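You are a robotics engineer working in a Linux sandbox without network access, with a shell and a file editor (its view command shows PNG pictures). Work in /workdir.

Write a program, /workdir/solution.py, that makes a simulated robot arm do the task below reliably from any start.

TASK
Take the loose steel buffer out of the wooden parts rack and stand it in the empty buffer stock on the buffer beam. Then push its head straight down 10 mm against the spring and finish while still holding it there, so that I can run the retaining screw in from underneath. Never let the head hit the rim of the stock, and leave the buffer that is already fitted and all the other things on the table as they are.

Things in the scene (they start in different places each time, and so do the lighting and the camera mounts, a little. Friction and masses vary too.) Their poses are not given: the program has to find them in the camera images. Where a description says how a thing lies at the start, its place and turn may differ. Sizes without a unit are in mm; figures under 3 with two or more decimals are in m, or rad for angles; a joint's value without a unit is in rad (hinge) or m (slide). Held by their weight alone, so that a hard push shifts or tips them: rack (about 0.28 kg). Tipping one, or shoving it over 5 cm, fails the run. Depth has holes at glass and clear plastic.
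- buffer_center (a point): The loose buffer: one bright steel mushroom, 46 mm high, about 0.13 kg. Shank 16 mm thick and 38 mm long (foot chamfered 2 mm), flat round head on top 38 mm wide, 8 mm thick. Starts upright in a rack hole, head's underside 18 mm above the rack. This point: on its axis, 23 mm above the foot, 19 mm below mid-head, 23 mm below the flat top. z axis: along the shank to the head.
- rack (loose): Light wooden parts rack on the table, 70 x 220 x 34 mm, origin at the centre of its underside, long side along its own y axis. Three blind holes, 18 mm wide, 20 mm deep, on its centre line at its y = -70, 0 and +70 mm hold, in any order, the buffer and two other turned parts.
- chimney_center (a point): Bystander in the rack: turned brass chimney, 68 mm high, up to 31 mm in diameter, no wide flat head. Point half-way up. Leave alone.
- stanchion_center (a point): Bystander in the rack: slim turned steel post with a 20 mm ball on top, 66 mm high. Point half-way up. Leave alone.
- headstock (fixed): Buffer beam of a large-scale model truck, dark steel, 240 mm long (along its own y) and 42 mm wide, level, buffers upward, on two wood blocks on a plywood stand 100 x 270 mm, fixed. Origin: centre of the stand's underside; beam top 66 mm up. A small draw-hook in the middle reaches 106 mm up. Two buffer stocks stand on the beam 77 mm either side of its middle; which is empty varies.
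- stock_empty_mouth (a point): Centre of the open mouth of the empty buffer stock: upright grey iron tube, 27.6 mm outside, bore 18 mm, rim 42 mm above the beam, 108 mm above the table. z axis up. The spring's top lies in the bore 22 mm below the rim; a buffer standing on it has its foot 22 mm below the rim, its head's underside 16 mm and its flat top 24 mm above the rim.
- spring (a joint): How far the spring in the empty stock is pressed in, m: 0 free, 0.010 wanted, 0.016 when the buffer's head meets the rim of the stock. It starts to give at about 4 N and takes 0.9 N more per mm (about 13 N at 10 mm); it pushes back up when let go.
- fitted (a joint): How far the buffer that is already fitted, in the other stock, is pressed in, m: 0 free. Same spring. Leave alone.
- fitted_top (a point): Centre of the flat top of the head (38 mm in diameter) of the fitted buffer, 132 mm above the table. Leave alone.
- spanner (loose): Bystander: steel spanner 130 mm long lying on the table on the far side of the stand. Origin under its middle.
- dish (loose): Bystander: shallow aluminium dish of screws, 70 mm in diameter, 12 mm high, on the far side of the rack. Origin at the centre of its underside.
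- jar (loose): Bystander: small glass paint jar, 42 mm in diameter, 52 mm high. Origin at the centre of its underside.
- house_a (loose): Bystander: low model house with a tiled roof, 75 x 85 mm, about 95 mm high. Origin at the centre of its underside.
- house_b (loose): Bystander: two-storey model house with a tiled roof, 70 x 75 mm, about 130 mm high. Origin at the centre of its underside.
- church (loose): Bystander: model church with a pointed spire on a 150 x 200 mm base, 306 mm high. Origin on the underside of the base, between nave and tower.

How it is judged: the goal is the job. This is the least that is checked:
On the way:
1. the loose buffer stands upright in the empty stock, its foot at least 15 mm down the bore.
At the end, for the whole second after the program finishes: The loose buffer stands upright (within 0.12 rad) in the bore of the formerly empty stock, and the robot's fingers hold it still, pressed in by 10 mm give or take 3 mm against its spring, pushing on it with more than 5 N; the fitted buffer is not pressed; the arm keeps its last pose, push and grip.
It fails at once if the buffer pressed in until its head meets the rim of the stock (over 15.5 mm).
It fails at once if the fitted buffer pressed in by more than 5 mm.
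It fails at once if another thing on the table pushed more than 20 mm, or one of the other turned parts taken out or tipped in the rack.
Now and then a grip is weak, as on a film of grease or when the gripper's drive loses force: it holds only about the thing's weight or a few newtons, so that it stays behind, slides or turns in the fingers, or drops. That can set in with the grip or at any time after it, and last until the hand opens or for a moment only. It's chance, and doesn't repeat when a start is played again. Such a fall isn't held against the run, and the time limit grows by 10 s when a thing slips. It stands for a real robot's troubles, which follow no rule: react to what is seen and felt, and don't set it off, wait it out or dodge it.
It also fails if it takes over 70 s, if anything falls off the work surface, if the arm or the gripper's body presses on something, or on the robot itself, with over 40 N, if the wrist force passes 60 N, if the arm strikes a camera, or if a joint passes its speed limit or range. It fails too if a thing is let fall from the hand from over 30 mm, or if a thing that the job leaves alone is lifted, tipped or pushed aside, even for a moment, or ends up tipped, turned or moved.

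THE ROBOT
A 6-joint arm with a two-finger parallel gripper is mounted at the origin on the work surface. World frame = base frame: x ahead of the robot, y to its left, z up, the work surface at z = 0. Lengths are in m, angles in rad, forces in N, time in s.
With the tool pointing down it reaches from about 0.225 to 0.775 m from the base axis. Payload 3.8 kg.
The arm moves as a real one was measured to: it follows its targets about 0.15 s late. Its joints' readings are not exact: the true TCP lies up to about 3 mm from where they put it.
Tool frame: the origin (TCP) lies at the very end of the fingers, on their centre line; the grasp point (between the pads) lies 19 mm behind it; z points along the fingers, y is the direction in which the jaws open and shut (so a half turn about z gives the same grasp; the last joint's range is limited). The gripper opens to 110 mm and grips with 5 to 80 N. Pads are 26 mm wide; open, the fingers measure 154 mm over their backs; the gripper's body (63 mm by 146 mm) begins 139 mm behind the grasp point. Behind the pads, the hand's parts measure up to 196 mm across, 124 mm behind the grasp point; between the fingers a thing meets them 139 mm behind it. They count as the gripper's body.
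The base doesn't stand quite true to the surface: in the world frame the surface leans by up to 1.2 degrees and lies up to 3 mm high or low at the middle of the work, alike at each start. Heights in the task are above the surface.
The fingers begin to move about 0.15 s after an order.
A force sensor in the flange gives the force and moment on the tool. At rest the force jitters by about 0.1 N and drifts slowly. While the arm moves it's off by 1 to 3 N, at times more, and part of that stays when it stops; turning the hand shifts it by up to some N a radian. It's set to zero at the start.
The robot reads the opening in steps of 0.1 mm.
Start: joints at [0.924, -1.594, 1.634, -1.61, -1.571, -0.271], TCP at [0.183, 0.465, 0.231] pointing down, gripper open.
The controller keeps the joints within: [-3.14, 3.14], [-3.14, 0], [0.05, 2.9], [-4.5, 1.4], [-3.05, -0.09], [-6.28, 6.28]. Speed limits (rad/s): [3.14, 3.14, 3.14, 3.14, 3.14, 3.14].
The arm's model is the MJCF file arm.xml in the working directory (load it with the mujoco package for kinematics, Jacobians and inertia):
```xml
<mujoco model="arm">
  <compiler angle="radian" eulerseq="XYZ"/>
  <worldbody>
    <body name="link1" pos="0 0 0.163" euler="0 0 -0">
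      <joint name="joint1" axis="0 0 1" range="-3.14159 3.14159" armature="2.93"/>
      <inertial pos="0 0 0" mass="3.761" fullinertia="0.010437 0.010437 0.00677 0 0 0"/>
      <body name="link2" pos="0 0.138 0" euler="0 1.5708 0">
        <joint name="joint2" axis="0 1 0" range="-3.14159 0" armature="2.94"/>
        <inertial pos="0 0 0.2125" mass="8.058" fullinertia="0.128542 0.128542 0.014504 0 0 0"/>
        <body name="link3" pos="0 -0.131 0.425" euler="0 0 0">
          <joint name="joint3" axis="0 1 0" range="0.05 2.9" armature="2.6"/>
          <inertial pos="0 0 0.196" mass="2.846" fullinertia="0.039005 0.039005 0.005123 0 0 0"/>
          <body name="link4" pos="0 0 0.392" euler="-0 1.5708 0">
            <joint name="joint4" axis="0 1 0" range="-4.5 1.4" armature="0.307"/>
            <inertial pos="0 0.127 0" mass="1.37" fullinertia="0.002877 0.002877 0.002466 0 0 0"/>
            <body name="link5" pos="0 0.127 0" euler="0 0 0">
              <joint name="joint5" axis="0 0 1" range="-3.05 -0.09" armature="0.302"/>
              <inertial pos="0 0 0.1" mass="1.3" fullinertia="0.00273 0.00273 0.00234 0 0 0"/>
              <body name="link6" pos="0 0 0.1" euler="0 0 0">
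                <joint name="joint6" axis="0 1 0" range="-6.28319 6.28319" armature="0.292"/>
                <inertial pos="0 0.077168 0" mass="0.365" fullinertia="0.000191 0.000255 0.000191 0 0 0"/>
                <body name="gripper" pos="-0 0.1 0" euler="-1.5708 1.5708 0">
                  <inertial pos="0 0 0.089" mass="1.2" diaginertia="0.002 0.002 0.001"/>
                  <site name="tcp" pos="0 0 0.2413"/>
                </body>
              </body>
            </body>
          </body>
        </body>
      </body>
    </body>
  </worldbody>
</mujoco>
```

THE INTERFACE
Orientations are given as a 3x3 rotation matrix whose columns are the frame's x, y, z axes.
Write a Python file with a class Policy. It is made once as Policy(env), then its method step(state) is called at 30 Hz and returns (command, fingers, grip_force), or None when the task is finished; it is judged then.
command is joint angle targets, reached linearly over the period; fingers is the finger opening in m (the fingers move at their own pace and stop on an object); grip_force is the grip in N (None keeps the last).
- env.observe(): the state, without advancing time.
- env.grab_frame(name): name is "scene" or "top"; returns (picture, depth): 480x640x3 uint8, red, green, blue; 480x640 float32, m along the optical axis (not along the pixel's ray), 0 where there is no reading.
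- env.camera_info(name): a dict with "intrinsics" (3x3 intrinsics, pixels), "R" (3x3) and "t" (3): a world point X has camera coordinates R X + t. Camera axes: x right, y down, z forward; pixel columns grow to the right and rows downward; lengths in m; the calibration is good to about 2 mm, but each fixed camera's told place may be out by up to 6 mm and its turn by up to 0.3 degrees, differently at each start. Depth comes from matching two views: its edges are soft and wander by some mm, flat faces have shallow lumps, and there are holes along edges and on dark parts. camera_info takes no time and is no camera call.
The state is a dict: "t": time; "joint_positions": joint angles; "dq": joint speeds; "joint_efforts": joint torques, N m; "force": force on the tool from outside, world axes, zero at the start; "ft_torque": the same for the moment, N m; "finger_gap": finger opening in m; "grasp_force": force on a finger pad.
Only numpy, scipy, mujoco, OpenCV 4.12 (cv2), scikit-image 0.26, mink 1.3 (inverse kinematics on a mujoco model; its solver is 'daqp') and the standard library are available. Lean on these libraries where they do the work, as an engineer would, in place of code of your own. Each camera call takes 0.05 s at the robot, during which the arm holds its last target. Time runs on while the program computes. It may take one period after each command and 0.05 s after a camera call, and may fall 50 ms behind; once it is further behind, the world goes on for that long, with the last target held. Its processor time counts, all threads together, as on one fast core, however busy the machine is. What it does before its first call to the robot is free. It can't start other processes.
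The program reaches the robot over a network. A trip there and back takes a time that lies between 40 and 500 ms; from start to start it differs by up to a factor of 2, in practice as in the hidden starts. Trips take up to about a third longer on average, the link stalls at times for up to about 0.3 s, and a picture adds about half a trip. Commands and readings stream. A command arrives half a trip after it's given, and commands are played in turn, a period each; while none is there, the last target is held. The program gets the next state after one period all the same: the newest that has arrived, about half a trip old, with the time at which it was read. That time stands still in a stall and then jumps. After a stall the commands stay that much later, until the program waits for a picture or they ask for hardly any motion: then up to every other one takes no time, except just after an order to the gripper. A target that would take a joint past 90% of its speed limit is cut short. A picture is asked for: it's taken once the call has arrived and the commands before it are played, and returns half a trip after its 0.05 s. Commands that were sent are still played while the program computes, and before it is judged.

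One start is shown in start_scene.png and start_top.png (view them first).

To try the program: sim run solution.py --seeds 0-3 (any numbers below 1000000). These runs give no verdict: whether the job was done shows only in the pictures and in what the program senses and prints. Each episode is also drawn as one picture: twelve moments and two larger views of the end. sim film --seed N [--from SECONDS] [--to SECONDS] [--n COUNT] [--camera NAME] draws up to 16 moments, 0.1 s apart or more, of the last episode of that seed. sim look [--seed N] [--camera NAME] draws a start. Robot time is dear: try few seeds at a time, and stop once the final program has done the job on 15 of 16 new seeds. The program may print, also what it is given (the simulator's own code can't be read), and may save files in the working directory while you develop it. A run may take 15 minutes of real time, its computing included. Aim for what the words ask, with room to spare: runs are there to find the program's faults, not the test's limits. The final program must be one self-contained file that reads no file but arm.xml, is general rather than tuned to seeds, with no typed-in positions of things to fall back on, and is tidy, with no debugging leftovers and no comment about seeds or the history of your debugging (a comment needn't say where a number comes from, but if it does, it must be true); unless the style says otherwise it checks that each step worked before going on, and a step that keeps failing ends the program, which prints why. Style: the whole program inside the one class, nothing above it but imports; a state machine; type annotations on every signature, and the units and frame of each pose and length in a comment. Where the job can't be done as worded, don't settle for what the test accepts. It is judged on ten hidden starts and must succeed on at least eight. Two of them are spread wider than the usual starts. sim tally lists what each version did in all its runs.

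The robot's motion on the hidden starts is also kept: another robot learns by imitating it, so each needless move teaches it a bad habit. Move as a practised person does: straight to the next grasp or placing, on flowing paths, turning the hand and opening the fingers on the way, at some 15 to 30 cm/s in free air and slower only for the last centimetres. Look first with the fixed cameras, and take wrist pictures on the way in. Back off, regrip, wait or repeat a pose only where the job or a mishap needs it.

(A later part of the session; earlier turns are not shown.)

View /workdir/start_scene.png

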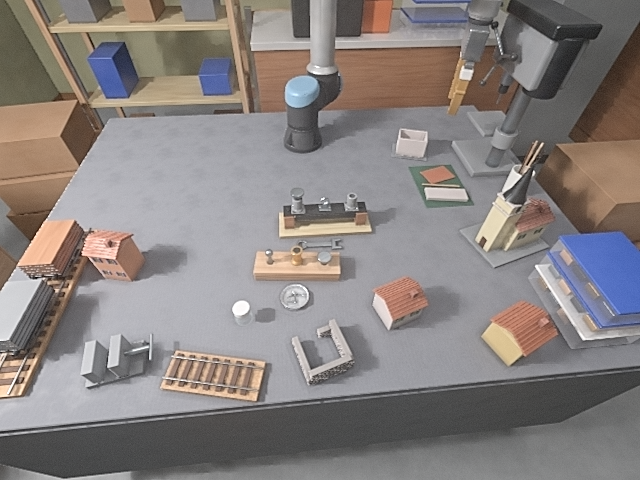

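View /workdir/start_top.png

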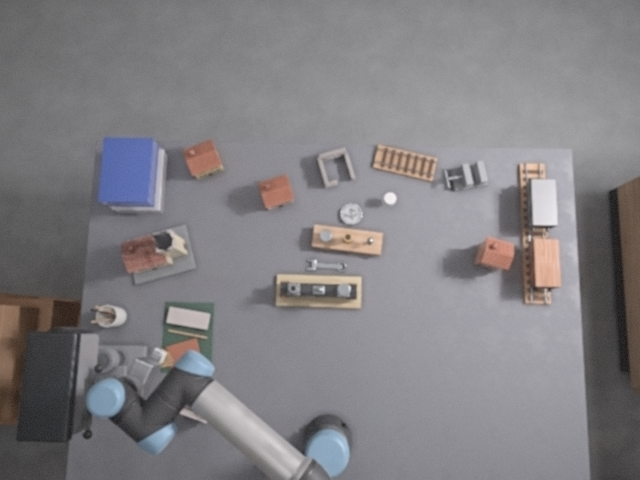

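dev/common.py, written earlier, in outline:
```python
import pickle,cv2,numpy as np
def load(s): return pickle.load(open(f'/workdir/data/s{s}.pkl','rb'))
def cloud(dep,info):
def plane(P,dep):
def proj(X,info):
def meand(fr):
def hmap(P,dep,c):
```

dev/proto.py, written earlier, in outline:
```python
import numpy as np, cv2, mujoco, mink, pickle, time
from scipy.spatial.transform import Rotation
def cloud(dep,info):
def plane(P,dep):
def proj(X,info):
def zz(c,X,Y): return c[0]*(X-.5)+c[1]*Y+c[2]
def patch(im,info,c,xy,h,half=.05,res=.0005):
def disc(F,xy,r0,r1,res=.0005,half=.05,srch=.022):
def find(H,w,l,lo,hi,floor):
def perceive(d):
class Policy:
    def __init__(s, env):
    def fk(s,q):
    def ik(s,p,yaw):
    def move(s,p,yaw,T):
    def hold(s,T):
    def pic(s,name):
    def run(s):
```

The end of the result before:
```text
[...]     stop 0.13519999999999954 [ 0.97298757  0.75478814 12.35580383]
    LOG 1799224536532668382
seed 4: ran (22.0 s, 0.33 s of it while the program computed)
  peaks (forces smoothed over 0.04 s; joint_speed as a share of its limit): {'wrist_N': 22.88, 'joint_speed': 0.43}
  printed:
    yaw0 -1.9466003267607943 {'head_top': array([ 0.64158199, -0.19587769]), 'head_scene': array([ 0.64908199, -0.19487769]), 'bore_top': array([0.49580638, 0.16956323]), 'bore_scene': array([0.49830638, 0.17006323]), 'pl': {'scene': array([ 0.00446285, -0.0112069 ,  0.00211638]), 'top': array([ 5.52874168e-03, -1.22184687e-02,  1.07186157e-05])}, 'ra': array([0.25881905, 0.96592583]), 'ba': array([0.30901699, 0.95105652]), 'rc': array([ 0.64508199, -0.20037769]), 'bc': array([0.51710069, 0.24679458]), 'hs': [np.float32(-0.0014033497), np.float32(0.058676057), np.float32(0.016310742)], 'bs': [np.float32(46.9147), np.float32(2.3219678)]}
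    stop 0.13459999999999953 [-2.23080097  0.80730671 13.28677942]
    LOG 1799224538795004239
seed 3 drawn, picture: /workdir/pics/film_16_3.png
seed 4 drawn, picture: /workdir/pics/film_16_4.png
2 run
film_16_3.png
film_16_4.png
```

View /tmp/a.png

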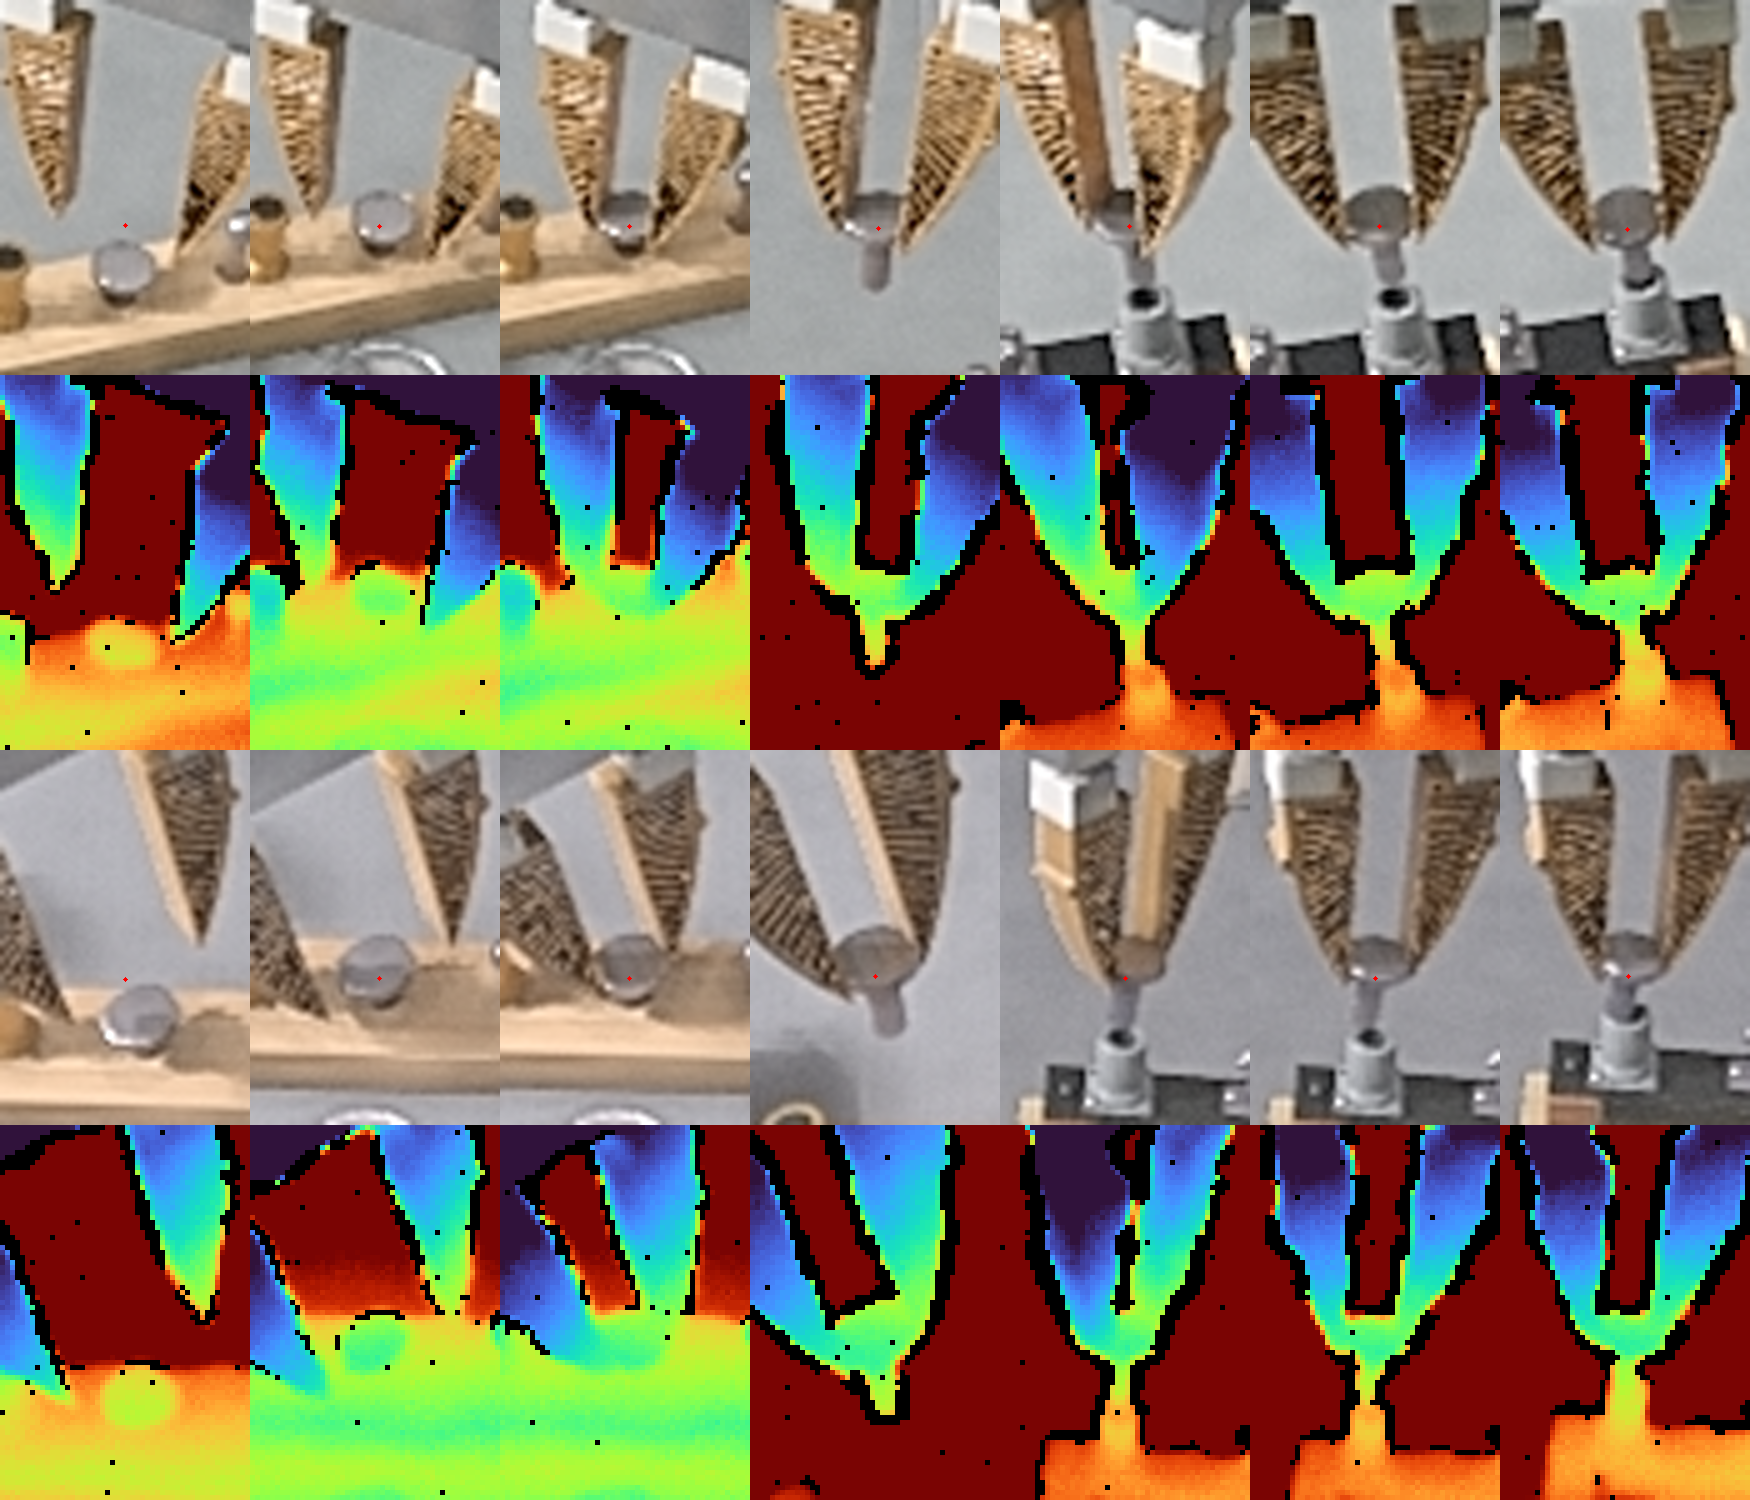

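```bash
cd /workdir/dev; python -c "import matplotlib; print(matplotlib.__version__)"; cat > tr.py <<'E'
from common import *
import sys
np.set_printoptions(precision=2,suppress=True,linewidth=200,floatmode='fixed')
L=pickle.load(open(f'../data/{sys.argv[1]}.pkl','rb')); a,b,k=map(float,sys.argv[2:5])
for i,s in enumerate(L['st']):
    if a<=s['t']<=b and i%k==0: print(f"{s['t']:.2f}",s.get('ph',''),s['p']*1e3,(s['pm']-s['p'])*1e3,s['force'],s['ft_torque']*100,f"{s['gap']*1e3:.0f} {s['finger_gap']*1e3:.1f} {s['grasp_force']:.1f}")
E
python tr.py p3 0 17 6; python tr.py p3 19.5 30 1;python tr.py p4 20 30 1
```

View /workdir/pics/film_16_4.png

```text
0.00  [183.50 465.10 231.10] [-0.01  0.01  0.00] [0.00 0.00 0.00] [-0.51  0.08  0.39] 68 110.5 0.0
0.94  [186.08 462.95 230.60] [-2.56  2.06  0.51] [ 0.02 -0.30 -0.30] [-1.33  0.05 -0.69] 68 110.5 0.0
1.15  [198.03 452.99 228.31] [-13.28  11.14   2.55] [-0.45  0.44 -0.54] [ 8.12  6.66 -0.77] 68 73.8 0.0
1.34  [222.90 432.24 223.54] [-32.13  26.83   6.15] [-0.52  0.26  0.42] [10.65 10.52 -0.74] 68 68.1 0.0
1.55  [260.75 400.67 216.28] [-51.47  43.12   9.91] [-0.67 -0.53 -0.61] [11.20 11.32 -1.58] 68 68.0 0.0
1.76  [308.91 360.49 207.05] [-66.79  56.23  12.91] [-0.70  0.08  0.72] [10.51 10.10 -1.22] 68 68.0 0.0
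1.96  [362.93 315.43 196.69] [-77.33  65.40  14.98] [ 0.09 -0.94 -0.76] [8.24 8.23 0.09] 68 68.0 0.0
2.16  [417.43 269.97 186.24] [-80.30  68.25  15.58] [-1.88  0.42 -0.43] [ 6.23  4.71 -1.62] 68 68.0 0.0
2.35  [466.91 228.69 176.75] [-77.64  66.06  15.07] [-0.72  1.50 -0.52] [ 3.94  2.59 -1.35] 68 68.0 0.0
2.52  [506.72 195.49 169.11] [-71.45  60.74  13.90] [-2.53 -0.17 -0.04] [-1.18  0.06 -0.93] 68 68.0 0.0
2.75  [533.84 172.87 163.91] [-47.43  40.29   9.25] [-0.95 -0.06 -0.49] [-2.48 -2.95 -0.92] 68 68.0 0.0
2.95  [547.79 161.22 161.23] [-27.66  23.39   5.35] [-2.18 -0.29 -1.26] [-3.27 -3.14 -0.91] 68 68.0 0.0
3.15  [551.51 158.13 160.52] [-10.64   8.93   1.99] [-2.27  0.07 -0.46] [-4.18 -2.81 -1.49] 68 68.0 0.0
3.33  [551.58 158.07 159.07] [-2.24  1.83  1.82] [-2.11 -0.61 -0.59] [-2.44  0.23 -1.85] 68 68.0 0.0
3.54  [551.58 158.07 144.77] [-0.12  0.12 15.25] [-2.63  0.47  0.02] [ 1.48  5.81 -1.34] 68 68.0 0.0
3.73  [551.58 158.07 118.34] [ 0.12  0.03 35.06] [-2.19  0.60  0.60] [ 2.76  4.73 -1.39] 68 68.0 0.0
3.96  [551.58 158.07  94.66] [ 0.20  0.02 34.44] [-2.01  0.18  0.33] [ 3.80  5.50 -0.09] 68 68.0 0.0
4.15  [551.58 158.07  85.72] [ 0.06 -0.00 19.33] [-1.73 -0.21 -1.09] [ 3.46  5.33 -2.09] 68 68.0 0.0
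4.35  [551.58 158.07  85.52] [-0.11 -0.01  3.95] [-2.77 -0.50 -1.06] [ 2.63  6.09 -2.39] 68 68.0 0.0
4.55  [551.58 158.07  85.52] [-0.05 -0.01  0.29] [-2.55 -0.08  0.08] [ 1.50  5.62 -1.55] 68 68.0 0.0
5.17  [551.58 158.07  84.75] [-0.01 -0.01  0.77] [-2.81 -0.09  0.12] [ 1.97  5.62 -1.60] 68 68.0 0.0
5.38  [551.58 158.07  77.13] [0.02 0.00 8.17] [-2.39 -0.14  0.20] [ 1.50  5.65 -1.79] 68 68.0 0.0
5.57  [551.58 158.07  63.03] [ 0.10  0.01 18.91] [-1.83  0.18  0.38] [ 2.06  5.86 -1.00] 68 68.0 0.0
5.78  [551.58 158.07  50.40] [ 0.09  0.01 19.55] [-1.80 -0.43 -0.14] [ 2.40  5.21 -0.77] 68 68.0 0.0
5.97  [551.58 158.07  45.63] [ 0.00 -0.00 11.05] [-1.67  0.43 -0.53] [ 3.00  5.37 -1.28] 68 68.0 0.0
6.17  [551.58 158.07  45.52] [-0.07 -0.00  2.44] [-2.20  0.21 -0.08] [ 2.94  5.41 -1.23] 68 68.0 0.0
6.36  [551.58 158.07  45.52] [-0.04 -0.01  0.19] [-1.91  0.08 -0.07] [ 2.79  4.23 -0.12] 68 68.0 0.0
6.97  [551.58 158.07  45.52] [ 0.00 -0.00 -0.00] [-2.07  0.29  0.08] [ 2.45  3.73 -1.98] 30 68.0 0.0
7.18  [551.58 158.07  45.52] [ 0.01 -0.00  0.00] [-1.90  0.34  0.13] [ 2.51  5.32 -1.19] 30 58.9 0.0
7.32  [551.58 158.07  45.52] [ 0.01 -0.01  0.01] [-2.56  0.03  0.40] [-4.60 11.24 -1.72] 30 33.1 40.0
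7.55  [551.58 158.07  45.52] [ 0.01 -0.02  0.02] [-2.33  0.06  0.29] [-3.09  9.05 -1.27] 30 33.1 40.0
7.78  [551.58 158.07  45.52] [ 0.01 -0.02  0.02] [-2.17 -0.09  0.39] [-2.76  9.56 -1.21] 30 33.1 40.0
7.97  [551.58 158.07  45.52] [ 0.00 -0.02  0.01] [-2.31  0.21  0.22] [-2.31  9.37 -1.10] 30 33.1 40.0
8.18  [551.58 158.07  45.52] [ 0.01 -0.02  0.02] [-2.33  0.02  0.36] [-3.40  9.03 -1.89] 30 33.1 40.0
8.38  [551.58 158.07  45.52] [ 0.00 -0.02  0.02] [-2.51  0.02  0.30] [-2.66  8.70 -1.95] 30 33.1 40.0
9.00  [551.58 158.07  46.41] [ 0.01 -0.02 -0.88] [-2.11 -0.10  0.31] [-2.73  8.96 -1.77] 30 33.1 40.0
9.22  [551.58 158.07  56.60] [ -0.13  -0.01 -10.71] [-2.39  0.33 -1.90] [ 7.58 -1.49 -2.27] 30 33.1 40.0
9.38  [551.58 158.07  80.88] [ -0.21  -0.02 -30.28] [-2.72 -0.09 -3.06] [ 3.30  6.13 -2.15] 30 33.1 40.0
9.60  [551.58 158.07 115.00] [ -0.19  -0.02 -46.67] [-2.45 -0.18 -2.45] [ 3.04  5.90 -1.84] 30 33.1 40.0
9.81  [551.58 158.07 149.94] [  0.02   0.00 -50.54] [-2.07  0.16 -2.76] [ 3.05  4.72 -1.69] 30 33.1 40.0
10.02  [551.58 158.07 176.33] [  0.20   0.01 -40.44] [-2.27  0.79 -2.82] [ 3.21  4.62 -1.41] 30 33.1 40.0
10.21  [551.58 158.07 188.83] [  0.19   0.02 -23.79] [-2.18 -0.06 -2.00] [ 2.33  5.52 -1.07] 30 33.1 40.0
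10.41  [551.58 158.07 190.50] [ 0.11  0.00 -6.76] [-2.43  0.22 -2.56] [ 3.37  5.04 -0.85] 30 33.1 40.0
10.58  [551.58 158.07 190.50] [ 0.00 -0.00 -1.10] [-1.97  0.31 -2.21] [ 3.41  6.19 -1.32] 30 33.1 40.0
10.79  [551.58 158.06 190.51] [-0.07  0.01 -0.21] [-2.34  0.30 -2.61] [ 2.42  5.50 -1.03] 30 33.1 40.0
11.42  [552.14 155.07 190.55] [-0.66  3.00 -0.21] [-2.11 -0.08 -2.53] [ 3.38  5.26 -1.13] 30 33.1 40.0
11.61  [554.63 141.84 190.76] [-2.96 15.24 -0.40] [-2.23  0.65 -2.47] [ 7.94  6.19 -1.17] 30 33.1 40.0
11.82  [559.51 115.91 191.17] [-6.29 33.00 -0.67] [-2.69  0.62 -3.03] [12.95  7.12 -1.84] 30 33.1 40.0
12.03  [566.37  79.42 191.75] [-9.32 49.49 -0.93] [-2.32  0.53 -2.47] [13.48  7.65 -1.68] 30 33.1 40.0
12.22  [574.25  37.54 192.41] [-11.48  61.54  -1.11] [-3.16  0.20 -1.59] [ 9.59  7.17 -1.33] 30 33.1 40.0
12.43  [581.92  -3.24 193.06] [-11.02  59.57  -1.08] [-2.49  0.75 -2.73] [ 5.12  6.41 -0.79] 30 33.1 40.0
12.62  [588.21 -36.67 193.58] [-9.80 53.15 -0.99] [-2.26 -0.60 -2.24] [-0.69  4.13 -1.33] 30 33.1 40.0
12.82  [592.30 -58.41 193.93] [-7.21 39.03 -0.77] [-2.58 -0.12 -2.38] [-4.69  4.87 -1.96] 30 33.1 40.0
12.99  [594.04 -67.67 194.07] [-4.31 23.11 -0.55] [-2.03  0.24 -2.13] [-6.96  4.41 -1.08] 30 33.1 40.0
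13.21  [594.26 -68.83 194.08] [-1.24  6.20 -0.28] [-2.42  0.32 -1.99] [-5.64  3.64 -1.19] 30 33.1 40.0
13.42  [594.26 -68.83 190.71] [-0.21  0.66  3.18] [-2.26  0.11 -2.40] [-0.71  4.83 -1.73] 30 33.1 40.0
13.62  [594.26 -68.83 179.41] [-0.04  0.05 13.39] [-1.90  0.09 -2.15] [ 2.56  5.08 -0.60] 30 33.1 40.0
13.81  [594.26 -68.83 165.30] [-0.01 -0.00 21.10] [-2.66 -0.38 -0.98] [ 1.30  5.80 -2.41] 30 33.1 40.0
14.03  [594.26 -68.83 156.48] [-0.05  0.01 15.33] [-3.05  0.54 -1.66] [ 2.17  5.59 -1.88] 30 33.1 40.0
14.22  [594.26 -68.83 155.10] [-0.13  0.04  5.78] [-2.11  0.20 -1.98] [ 1.84  4.74 -1.03] 30 33.1 40.0
14.42  [594.26 -68.83 155.10] [-0.14  0.05  0.52] [-2.03 -0.33 -1.93] [ 1.33  5.40 -1.37] 30 33.1 40.0
14.62  [594.26 -68.83 155.10] [-0.10  0.04 -0.13] [-2.30 -0.10 -1.97] [ 1.53  5.85 -1.78] 30 33.1 40.0
15.41  [594.26 -68.83 155.10] [-0.09  0.03 -0.16] [-2.50 -0.17 -1.88] [ 1.94  5.84 -1.00] 30 33.1 40.0
15.61  [594.26 -68.83 155.10] [-0.09  0.03 -0.16] [-2.36  0.34 -1.84] [ 1.75  6.34 -2.35] 30 33.1 40.0
15.80  [594.26 -68.83 155.10] [-0.10  0.03 -0.18] [-1.97 -0.40 -1.73] [ 1.47  5.50 -2.03] 30 33.1 40.0
16.01  [594.26 -68.83 155.10] [-0.09  0.03 -0.16] [-2.65 -0.80 -2.29] [ 1.46  6.80 -0.60] 30 33.1 40.0
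16.21  [594.26 -68.83 155.10] [-0.09  0.03 -0.16] [-2.47 -0.96 -1.49] [ 0.88  6.20 -1.11] 30 33.1 40.0
16.42  [594.26 -68.83 155.10] [-0.09  0.03 -0.16] [-3.53 -1.12 -1.46] [ 0.67  6.25 -1.50] 30 33.1 40.0
16.62  [594.26 -68.83 154.90] [-0.09  0.03  0.04] [-3.16 -0.94 -1.80] [ 0.54  6.14 -1.23] 30 33.1 40.0
19.52  [594.26 -68.83 139.90] [ 0.37 -0.03  2.28] [-2.22 -0.55  6.26] [22.08 -8.02 -1.67] 30 33.1 40.0
19.56  [594.26 -68.83 139.70] [ 0.45 -0.03  2.40] [-2.18 -0.23  7.58] [ 26.09 -10.01  -1.10] 30 33.1 40.0
19.60  [594.26 -68.83 139.50] [ 0.54 -0.05  2.49] [-2.33 -0.35  8.84] [ 28.96 -12.80  -0.94] 30 33.1 40.0
19.62  [594.26 -68.83 139.30] [ 0.60 -0.06  2.63] [-2.15 -0.23  9.57] [ 31.57 -15.73  -0.62] 30 33.1 40.0
19.64  [594.26 -68.83 139.30] [ 0.63 -0.07  2.59] [-2.18 -0.19 10.56] [ 32.86 -17.09  -1.54] 30 33.1 40.0
19.69  [594.26 -68.83 139.30] [ 0.76 -0.07  2.47] [-1.65  0.17 11.44] [ 44.49 -24.94  -0.05] 30 33.1 40.0
19.72  [594.26 -68.83 139.30] [ 0.80 -0.06  2.38] [-1.51  0.50 12.29] [ 47.39 -29.23  -0.76] 30 33.1 40.0
19.77  [594.26 -68.83 139.30] [ 0.91 -0.06  2.23] [-1.28  0.37 13.85] [ 50.88 -38.69  -0.78] 30 33.1 40.0
19.79  [594.26 -68.83 139.30] [ 0.98 -0.07  2.17] [-1.17  0.25 14.56] [ 52.56 -41.68  -0.13] 30 33.1 40.0
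19.82  [594.26 -68.83 139.30] [ 1.07 -0.08  2.08] [-0.93  0.59 15.33] [ 54.66 -47.88  -0.01] 30 33.1 40.0
19.86  [594.26 -68.83 139.30] [ 1.14 -0.08  2.00] [-0.82  0.75 16.11] [ 56.49 -52.26  -0.23] 30 33.0 40.0
19.88  [594.26 -68.83 139.30] [ 1.18 -0.08  1.98] [-0.84  0.89 16.51] [ 57.13 -54.69   0.33] 30 33.0 40.0
19.92  [594.26 -68.83 139.30] [ 1.22 -0.09  1.93] [-0.95  0.86 16.93] [ 59.23 -55.77  -0.29] 30 33.0 40.0
19.96  [594.26 -68.83 139.30] [ 1.26 -0.10  1.91] [-0.88  0.83 17.15] [ 60.62 -56.35   1.00] 30 33.0 40.0
19.97  [594.26 -68.83 139.30] [ 1.26 -0.10  1.90] [-1.14  1.03 17.26] [ 61.38 -57.59   1.59] 30 33.0 40.0
20.00  [594.26 -68.83 139.30] [ 1.27 -0.10  1.89] [-1.03  1.33 17.60] [ 61.72 -57.02   0.28] 30 33.0 40.0
20.01  [497.06 169.81 133.65] [1.09 0.24 2.05] [-2.13  6.78 22.03] [46.52 68.28  4.62] 30 32.9 40.0
20.04  [497.06 169.81 133.65] [1.13 0.27 2.00] [-1.95  6.98 21.85] [55.78 65.49  4.75] 30 32.9 40.0
20.07  [497.06 169.81 133.65] [1.16 0.29 1.96] [-2.23  6.92 22.75] [51.11 66.69  4.47] 30 32.9 40.0
20.10  [497.06 169.81 133.65] [1.19 0.30 1.95] [-2.27  7.09 22.56] [50.75 67.13  4.13] 30 32.9 40.0
20.13  [497.06 169.81 133.65] [1.21 0.30 1.96] [-2.29  6.98 22.95] [50.70 67.17  4.34] 30 32.9 40.0
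Traceback (most recent call last):
  File "<string>", line 1, in <module>
    import matplotlib; print(matplotlib.__version__)
    ^^^^^^^^^^^^^^^^^
ModuleNotFoundError: No module named 'matplotlib'
```

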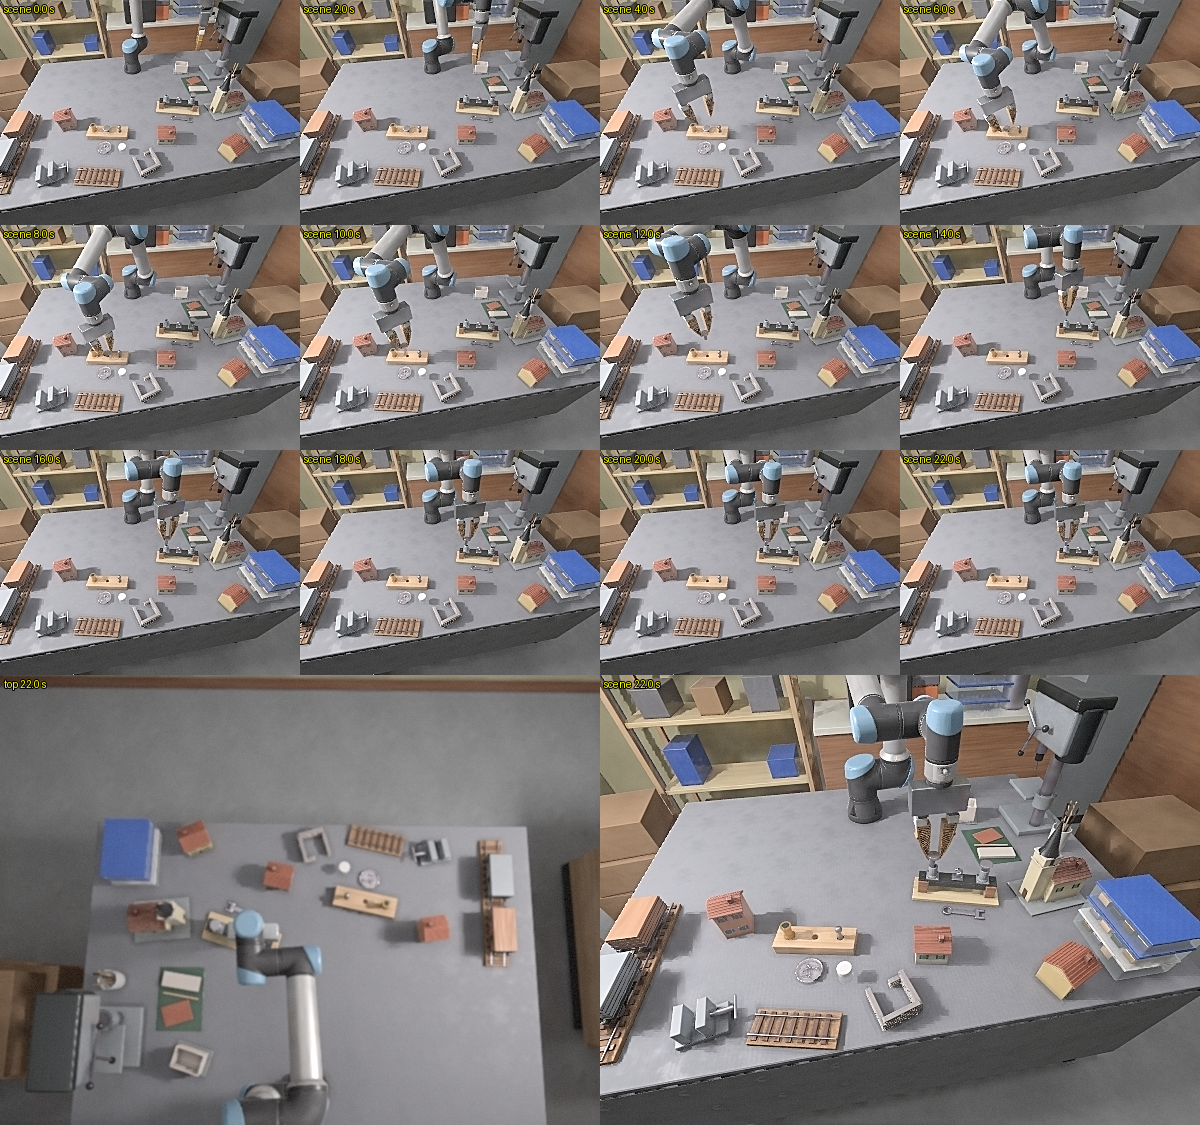

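```bash
cd /workdir/dev; cat > v5.py <<'E'
from common import *
import sys
rows=[]
for s in ('p3','p4'):
    L=pickle.load(open(f'../data/{s}.pkl','rb')); info=L['d']['scene_info']; r=[]
    for k in ('pre','hover'):
        p=L['pics'][k]
        u,v=proj(p['p'],info).round().astype(int); im,dep=p['scene']
        c=im[v-60:v+25,u-32:u+32].astype(np.float32)
        ch=(c[...,0]-c[...,2])/(c.sum(-1)+30)
        r+=[cv2.resize(c[...,::-1].astype(np.uint8),None,fx=7,fy=7,interpolation=cv2.INTER_NEAREST),cv2.resize(cv2.applyColorMap(np.clip((ch+.05)*900,0,255).astype(np.uint8),cv2.COLORMAP_TURBO),None,fx=7,fy=7,interpolation=cv2.INTER_NEAREST)]
    rows.append(np.hstack(r))
cv2.imwrite('/tmp/a.png',np.vstack(rows))
E
python v5.py; python tr.py p3 18.6 19.6 1;python tr.py p4 18.6 20 1
```

View /tmp/a.png

```text
18.62  [594.26 -68.83 145.30] [-0.09  0.03  1.58] [-2.29 -1.00 -1.73] [ 0.37  6.27 -1.94] 30 33.1 40.0
18.66  [594.26 -68.83 145.10] [-0.10  0.03  1.57] [-2.46 -0.88 -1.88] [ 1.10  5.73 -1.25] 30 33.1 40.0
18.69  [594.26 -68.83 144.90] [-0.09  0.04  1.58] [-2.66 -0.73 -2.00] [ 0.73  6.19 -0.81] 30 33.1 40.0
18.73  [594.26 -68.83 144.70] [-0.09  0.03  1.58] [-2.30 -0.70 -1.94] [ 1.47  6.66 -0.80] 30 33.1 40.0
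18.75  [594.26 -68.83 144.50] [-0.10  0.03  1.62] [-2.61 -0.97 -1.98] [ 0.99  6.05 -1.20] 30 33.1 40.0
18.78  [594.26 -68.83 144.30] [-0.09  0.03  1.63] [-2.50 -0.91 -2.04] [ 0.76  6.38 -1.11] 30 33.1 40.0
18.82  [594.26 -68.83 144.10] [-0.10  0.03  1.57] [-2.47 -0.83 -1.90] [ 0.39  6.25 -0.67] 30 33.1 40.0
18.85  [594.26 -68.83 143.90] [-0.09  0.03  1.62] [-2.61 -0.88 -1.90] [ 1.60  6.12 -1.15] 30 33.1 40.0
18.89  [594.26 -68.83 143.70] [-0.09  0.03  1.57] [-2.47 -0.75 -1.85] [ 1.25  5.55 -1.69] 30 33.1 40.0
18.93  [594.26 -68.83 143.50] [-0.09  0.03  1.53] [-2.69 -1.05 -1.74] [ 1.28  5.86 -0.65] 30 33.1 40.0
18.97  [594.26 -68.83 143.30] [-0.10  0.03  1.52] [-2.58 -0.50 -1.64] [ 0.88  6.78 -1.22] 30 33.1 40.0
19.00  [594.26 -68.83 143.10] [-0.09  0.03  1.52] [-2.54 -0.86 -1.86] [ 0.37  6.00 -1.23] 30 33.1 40.0
19.03  [594.26 -68.83 142.90] [-0.10  0.03  1.52] [-2.75 -1.03 -1.48] [ 0.97  6.30 -1.52] 30 33.1 40.0
19.06  [594.26 -68.83 142.70] [-0.09  0.03  1.58] [-2.55 -1.11 -1.75] [ 0.74  5.78 -1.42] 30 33.1 40.0
19.09  [594.26 -68.83 142.50] [-0.09  0.03  1.58] [-2.69 -0.89 -1.92] [ 0.38  6.58 -1.22] 30 33.1 40.0
19.12  [594.26 -68.83 142.30] [-0.09  0.03  1.60] [-2.83 -0.73 -1.79] [ 0.47  5.60 -2.09] 30 33.1 40.0
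19.16  [594.26 -68.83 142.10] [-0.09  0.03  1.60] [-2.72 -0.87 -2.21] [ 0.99  5.79 -2.22] 30 33.1 40.0
19.19  [594.26 -68.83 141.90] [-0.10  0.03  1.60] [-2.96 -0.93 -1.91] [ 0.46  7.29 -0.59] 30 33.1 40.0
19.23  [594.26 -68.83 141.70] [-0.10  0.03  1.62] [-3.12 -1.12 -1.91] [ 0.62  6.35 -1.38] 30 33.1 40.0
19.26  [594.26 -68.83 141.50] [-0.09  0.04  1.62] [-3.00 -0.95 -1.47] [ 0.75  5.93 -1.44] 30 33.1 40.0
19.30  [594.26 -68.83 141.30] [-0.10  0.03  1.57] [-2.86 -0.84 -1.10] [ 0.12  5.55 -1.69] 30 33.1 40.0
19.33  [594.26 -68.83 141.10] [-0.06  0.03  1.61] [-2.88 -0.96  0.05] [ 3.99  3.08 -1.22] 30 33.1 40.0
19.35  [594.26 -68.83 140.90] [-0.03  0.02  1.75] [-2.97 -0.89  0.71] [ 5.85  1.91 -1.03] 30 33.1 40.0
19.38  [594.26 -68.83 140.70] [0.03 0.01 1.87] [-2.81 -0.78  1.65] [ 8.63  0.45 -2.19] 30 33.1 40.0
19.41  [594.26 -68.83 140.50] [0.10 0.01 1.98] [-2.73 -0.76  2.67] [10.96 -0.67 -2.35] 30 33.1 40.0
19.46  [594.26 -68.83 140.30] [ 0.21 -0.01  2.05] [-2.62 -0.52  4.14] [16.05 -3.20 -1.95] 30 33.1 40.0
19.49  [594.26 -68.83 140.10] [ 0.29 -0.02  2.16] [-2.61 -0.65  5.44] [20.03 -4.44 -1.99] 30 33.1 40.0
19.52  [594.26 -68.83 139.90] [ 0.37 -0.03  2.28] [-2.22 -0.55  6.26] [22.08 -8.02 -1.67] 30 33.1 40.0
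19.56  [594.26 -68.83 139.70] [ 0.45 -0.03  2.40] [-2.18 -0.23  7.58] [ 26.09 -10.01  -1.10] 30 33.1 40.0
19.60  [594.26 -68.83 139.50] [ 0.54 -0.05  2.49] [-2.33 -0.35  8.84] [ 28.96 -12.80  -0.94] 30 33.1 40.0
18.61  [497.06 169.81 140.45] [-0.10 -0.01  1.75] [ 0.42  4.75 -1.26] [16.51  0.91  3.88] 30 33.0 40.0
18.64  [497.06 169.81 140.25] [-0.10 -0.02  1.77] [ 0.57  4.75 -1.38] [17.04  0.76  3.83] 30 33.0 40.0
18.68  [497.06 169.81 140.05] [-0.10 -0.01  1.73] [ 0.17  4.84 -1.35] [16.58 -0.43  4.53] 30 33.0 40.0
18.72  [497.06 169.81 139.85] [-0.10 -0.01  1.74] [ 0.25  5.02 -1.33] [16.96  0.62  5.31] 30 33.0 40.0
18.75  [497.06 169.81 139.65] [-0.11 -0.02  1.74] [ 0.15  4.79 -1.10] [16.66  1.17  4.74] 30 33.0 40.0
18.78  [497.06 169.81 139.45] [-0.10 -0.00  1.74] [ 0.15  4.87 -1.36] [16.95  0.82  4.80] 30 33.0 40.0
18.82  [497.06 169.81 139.25] [-0.10 -0.01  1.74] [ 0.12  5.25 -1.16] [18.42  0.88  3.90] 30 33.0 40.0
18.85  [497.06 169.81 139.05] [-0.10 -0.01  1.74] [ 0.21  5.03 -1.34] [17.56  1.55  5.03] 30 33.0 40.0
18.88  [497.06 169.81 138.85] [-0.11 -0.01  1.74] [ 0.04  4.87 -0.99] [16.60  0.44  4.41] 30 33.0 40.0
18.92  [497.06 169.81 138.65] [-0.10 -0.01  1.75] [ 0.15  4.85 -1.24] [17.75  1.27  4.28] 30 33.0 40.0
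18.95  [497.06 169.81 138.45] [-0.10 -0.02  1.75] [ 0.33  4.77 -1.04] [17.14  0.50  3.36] 30 33.0 40.0
18.98  [497.06 169.81 138.25] [-0.10 -0.01  1.75] [ 0.33  4.69 -1.10] [17.14  0.79  4.49] 30 33.0 40.0
19.02  [497.06 169.81 138.05] [-0.11 -0.01  1.74] [ 0.28  4.82 -1.21] [16.19  0.19  4.76] 30 33.0 40.0
19.05  [497.06 169.81 137.85] [-0.10 -0.01  1.75] [ 0.44  4.69 -1.11] [16.17  0.15  4.41] 30 33.0 40.0
19.07  [497.06 169.81 137.65] [-0.11 -0.01  1.79] [ 0.20  5.10 -1.03] [17.24  1.25  5.19] 30 33.0 40.0
19.08  [497.06 169.81 137.45] [-0.11 -0.01  1.95] [ 0.48  4.64 -1.09] [16.80  1.25  3.79] 30 33.0 40.0
19.15  [497.06 169.81 137.25] [-0.10 -0.01  1.75] [ 0.37  5.00 -1.09] [17.92  1.39  4.49] 30 33.0 40.0
19.18  [497.06 169.81 137.05] [-0.10 -0.02  1.75] [ 0.21  5.30 -1.38] [18.06  0.73  4.45] 30 33.0 40.0
19.22  [497.06 169.81 136.85] [-0.10 -0.01  1.75] [ 0.26  4.87 -1.23] [17.97  1.30  4.21] 30 33.0 40.0
19.25  [497.06 169.81 136.65] [-0.10 -0.01  1.74] [ 0.24  5.18 -1.22] [17.72  2.17  4.86] 30 33.0 40.0
19.28  [497.06 169.81 136.45] [-0.10 -0.01  1.74] [ 0.26  4.94 -1.46] [17.02  1.25  5.05] 30 33.0 40.0
19.30  [497.06 169.81 136.25] [-0.10 -0.01  1.84] [ 0.57  4.89 -1.47] [16.87 -0.20  5.38] 30 33.0 40.0
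19.33  [497.06 169.81 136.05] [-0.10 -0.01  1.85] [ 0.44  4.71 -1.21] [17.61  1.38  4.52] 30 33.0 40.0
19.38  [497.06 169.81 135.85] [-0.10 -0.01  1.80] [ 0.41  5.11 -1.06] [16.88  0.99  4.94] 30 33.0 40.0
19.42  [497.06 169.81 135.65] [-0.10 -0.01  1.75] [ 0.03  5.07 -1.37] [17.28  1.57  4.43] 30 33.0 40.0
19.45  [497.06 169.81 135.45] [-0.11 -0.01  1.74] [-0.08  5.18 -1.32] [17.40  0.26  3.92] 30 33.0 40.0
19.48  [497.06 169.81 135.25] [-0.10 -0.00  1.74] [ 0.38  5.01 -1.06] [17.55  0.30  4.25] 30 33.0 40.0
19.52  [497.06 169.81 135.05] [-0.10 -0.01  1.76] [0.30 5.26 0.01] [18.02  6.42  5.42] 30 33.0 40.0
19.55  [497.06 169.81 134.85] [-0.05 -0.00  1.83] [-0.09  5.45  1.78] [17.80 14.19  3.54] 30 33.0 40.0
19.58  [497.06 169.81 134.65] [0.03 0.01 1.93] [-0.31  5.22  3.42] [17.18 20.50  4.07] 30 33.0 40.0
19.62  [497.06 169.81 134.45] [0.11 0.02 2.05] [-0.41  5.68  5.15] [17.39 26.94  4.09] 30 33.0 40.0
19.64  [497.06 169.81 134.25] [0.17 0.02 2.20] [-0.61  5.61  5.96] [18.10 31.14  4.08] 30 33.0 40.0
19.68  [497.06 169.81 134.05] [0.24 0.04 2.31] [-0.73  5.53  7.92] [19.23 35.97  3.52] 30 33.0 40.0
19.72  [497.06 169.81 133.85] [0.35 0.06 2.44] [-1.32  5.65  9.88] [20.78 41.24  3.19] 30 33.0 40.0
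19.73  [497.06 169.81 133.65] [0.40 0.07 2.60] [-1.28  5.63 10.64] [20.23 43.93  4.66] 30 33.0 40.0
19.77  [497.06 169.81 133.65] [0.49 0.08 2.53] [-1.68  6.05 12.23] [21.80 49.01  3.98] 30 33.0 40.0
19.78  [497.06 169.81 133.65] [0.53 0.09 2.51] [-1.66  6.01 12.94] [22.07 51.12  3.14] 30 33.0 40.0
19.83  [497.06 169.81 133.65] [0.66 0.11 2.40] [-1.85  5.80 15.55] [24.90 56.42  2.92] 30 33.0 40.0
19.86  [497.06 169.81 133.65] [0.72 0.13 2.35] [-1.98  6.09 16.45] [27.68 58.81  3.85] 30 33.0 40.0
19.89  [497.06 169.81 133.65] [0.81 0.15 2.27] [-2.11  6.24 18.22] [28.68 62.77  4.45] 30 33.0 40.0
19.94  [497.06 169.81 133.65] [0.94 0.18 2.18] [-2.13  6.55 20.25] [34.15 66.47  4.26] 30 32.9 40.0
19.98  [497.06 169.81 133.65] [1.03 0.21 2.11] [-2.21  6.58 21.09] [40.81 63.06  4.74] 30 32.9 40.0
```

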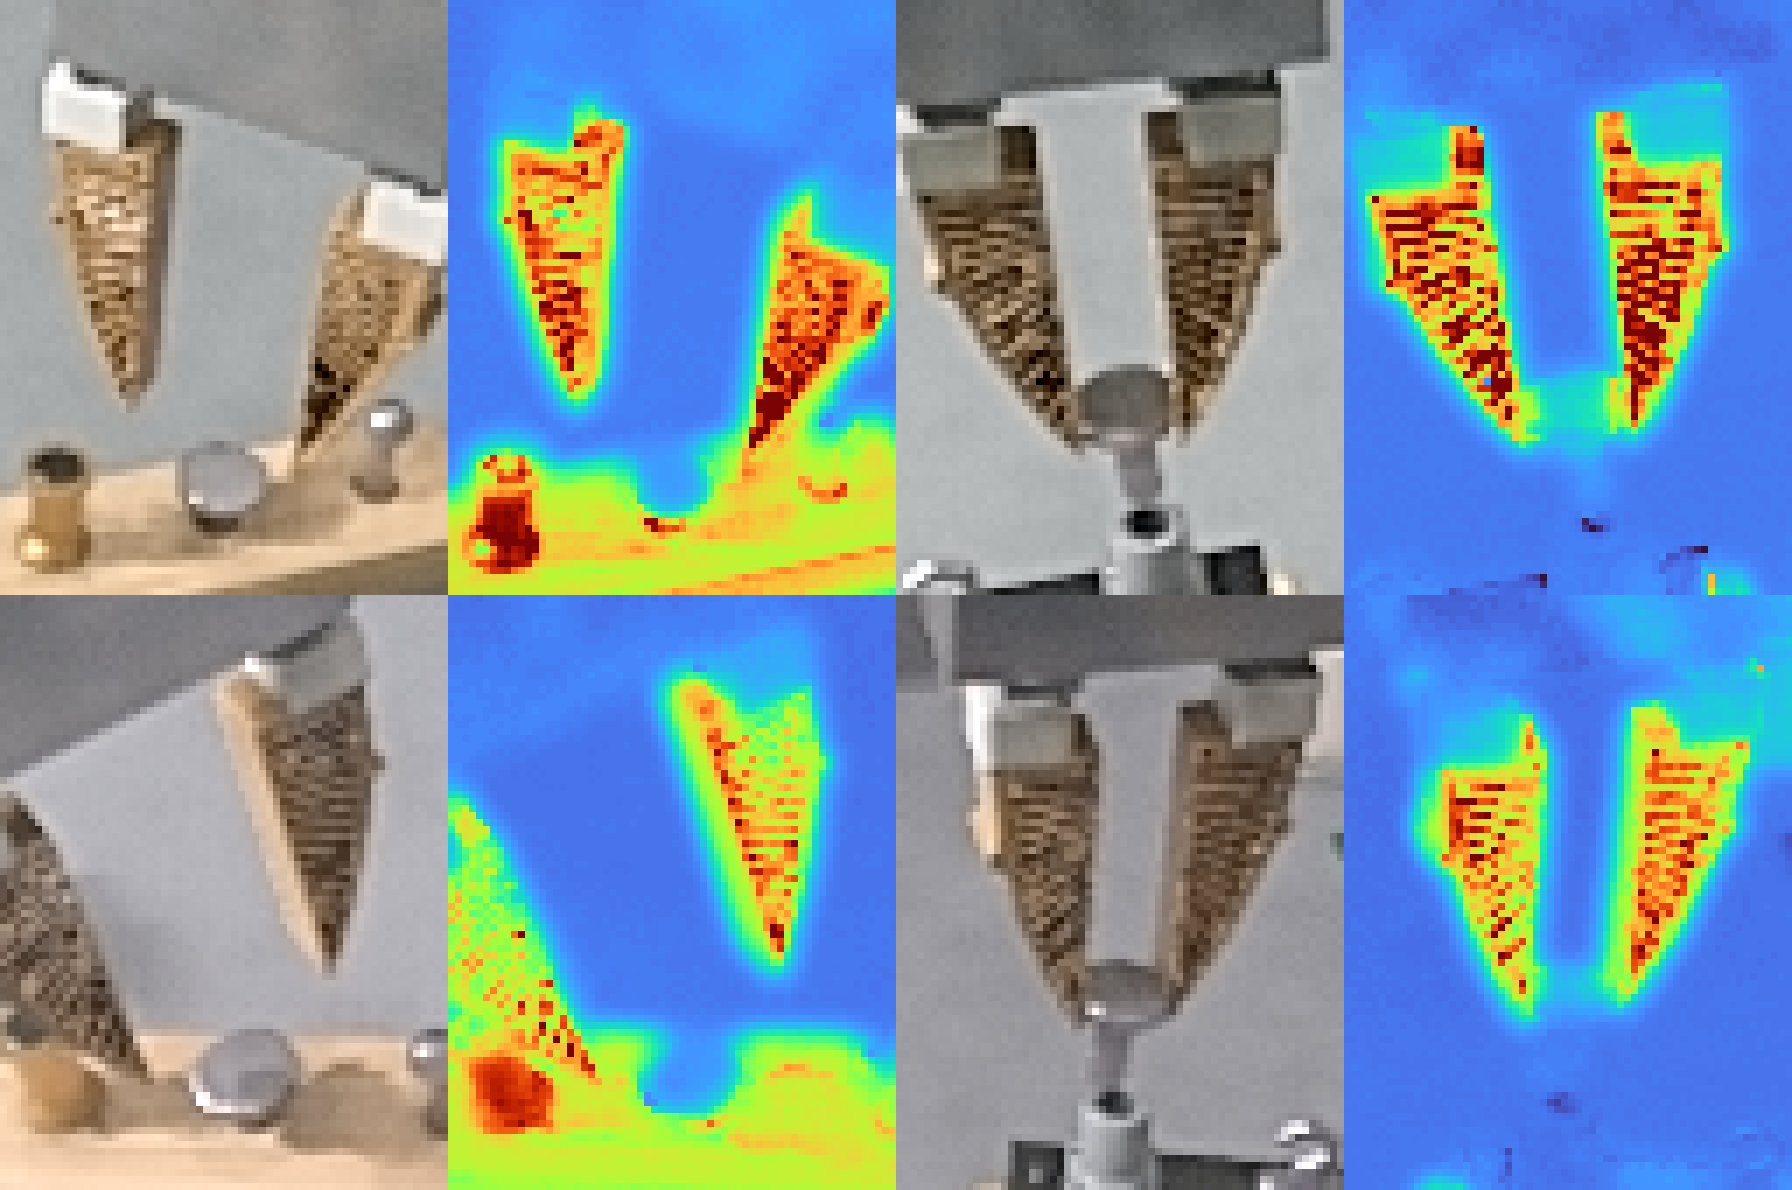

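```bash
cd /workdir/dev; cat > ff.py <<'E'
from common import *
import proto,mujoco
from scipy.ndimage import map_coordinates as mc
from scipy.optimize import minimize
M=mujoco.MjModel.from_xml_path('../arm.xml');D=mujoco.MjData(M)
def fk(q):
    D.qpos[:]=q;mujoco.mj_kinematics(M,D);return D.site_xpos[0].copy(),D.site_xmat[0].reshape(3,3).copy()
def grads(im):
    im=im.astype(np.float32); Y=im@np.float32([.299,.587,.114]); C=im[...,0]-im[...,2]
    return [np.stack([cv2.Scharr(a,-1,1,0),cv2.Scharr(a,-1,0,1)])/32 for a in (Y,C)]
def edges(g,p,R,gap,info,n=25):
    y0,y1,t0,t1,w0,w1=g; pts=[];ns=[]
    zs=np.linspace(0.1,1,n)
    for sg in (-1,1):
        E=[]
        for (ya,yb) in ((y0,y1),(t0,t1)):
            for sx in (-1,1):
                a=np.array([sx*w0,sg*(gap/2+ya),0]);b=np.array([sx*w1,sg*(gap/2+yb),-.07])
                E.append(proj((a+zs[:,None]*(b-a))@R.T+p,info))
        E=np.array(E); d=(E[:,-1]-E[:,0]).mean(0); nn=np.array([-d[1],d[0]]); o=E[:,n//2]@nn
        for k,s in ((o.argmin(),-1),(o.argmax(),1)):
            d=E[k,-1]-E[k,0]; d/=np.linalg.norm(d); pts.append(E[k]); ns.append(np.tile(s*np.array([-d[1],d[0]]),(n,1)))
    return np.vstack(pts),np.vstack(ns)
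def score(G,pts,ns):
    f=lambda g:mc(g[0],pts.T[::-1],order=1)*ns[:,0]+mc(g[1],pts.T[::-1],order=1)*ns[:,1]
    return np.mean(np.tanh(abs(f(G[0]))/25))+np.mean(np.tanh(-f(G[1])/10))
if __name__=='__main__':
    S=[]
    for i,s in enumerate(('p3','p4')):
        L=pickle.load(open(f'../data/{s}.pkl','rb')); info=L['d']['scene_info']
        for k in ('pre','around','lift','hover45','hover'):
            p=L['pics'][k]; S.append((i,grads(p['scene'][0]),*fk(p['st']['joint_positions']),p['st']['finger_gap'],info,p['scene'][0]))
    def cost(x):
        x=x*1e-3
        return -sum(score(G,*edges(x[:6],p+x[6+3*i:9+3*i],R,gap+(x[12] if gap<.05 else 0),info)) for i,G,p,R,gap,info,_ in S)
    from scipy.optimize import differential_evolution as de
    r=de(cost,[(-3,4),(-3,4),(0,10),(22,42),(2,14),(8,16)]+[(-8,8)]*6+[(0,6)],maxiter=120,popsize=8,seed=0,polish=False,tol=0)
    r=minimize(cost,r.x,method='Powell'); print(r.x.round(1),r.fun); x=r.x*1e-3
    T=[]
    for i,G,p,R,gap,info,im in S:
        pts,ns=edges(x[:6],p+x[6+3*i:9+3*i],R,gap+(x[12] if gap<.05 else 0),info)
        u,v=proj(p,info).round().astype(int); c=cv2.resize(im[v-45:v+15,u-29:u+29,::-1],None,fx=6,fy=6,interpolation=cv2.INTER_CUBIC)
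        for q in (pts-[u-29,v-45]+.5)*6: cv2.circle(c,tuple(q.astype(int)),1,(0,0,255),-1)
        T.append(c)
    cv2.imwrite('/tmp/a.png',np.vstack([np.hstack(T[:5]),np.hstack(T[5:])]))
E
time python ff.py
```

View /tmp/a.png

```text
[ 0.6 -0.2  7.4 37.6 13.8 10.7 -2.6  0.9  6.8 -6.7 -1.   8.4  0.3] -13.655996132890612

real	0m52.610s
user	0m52.619s
sys	0m0.324s
```

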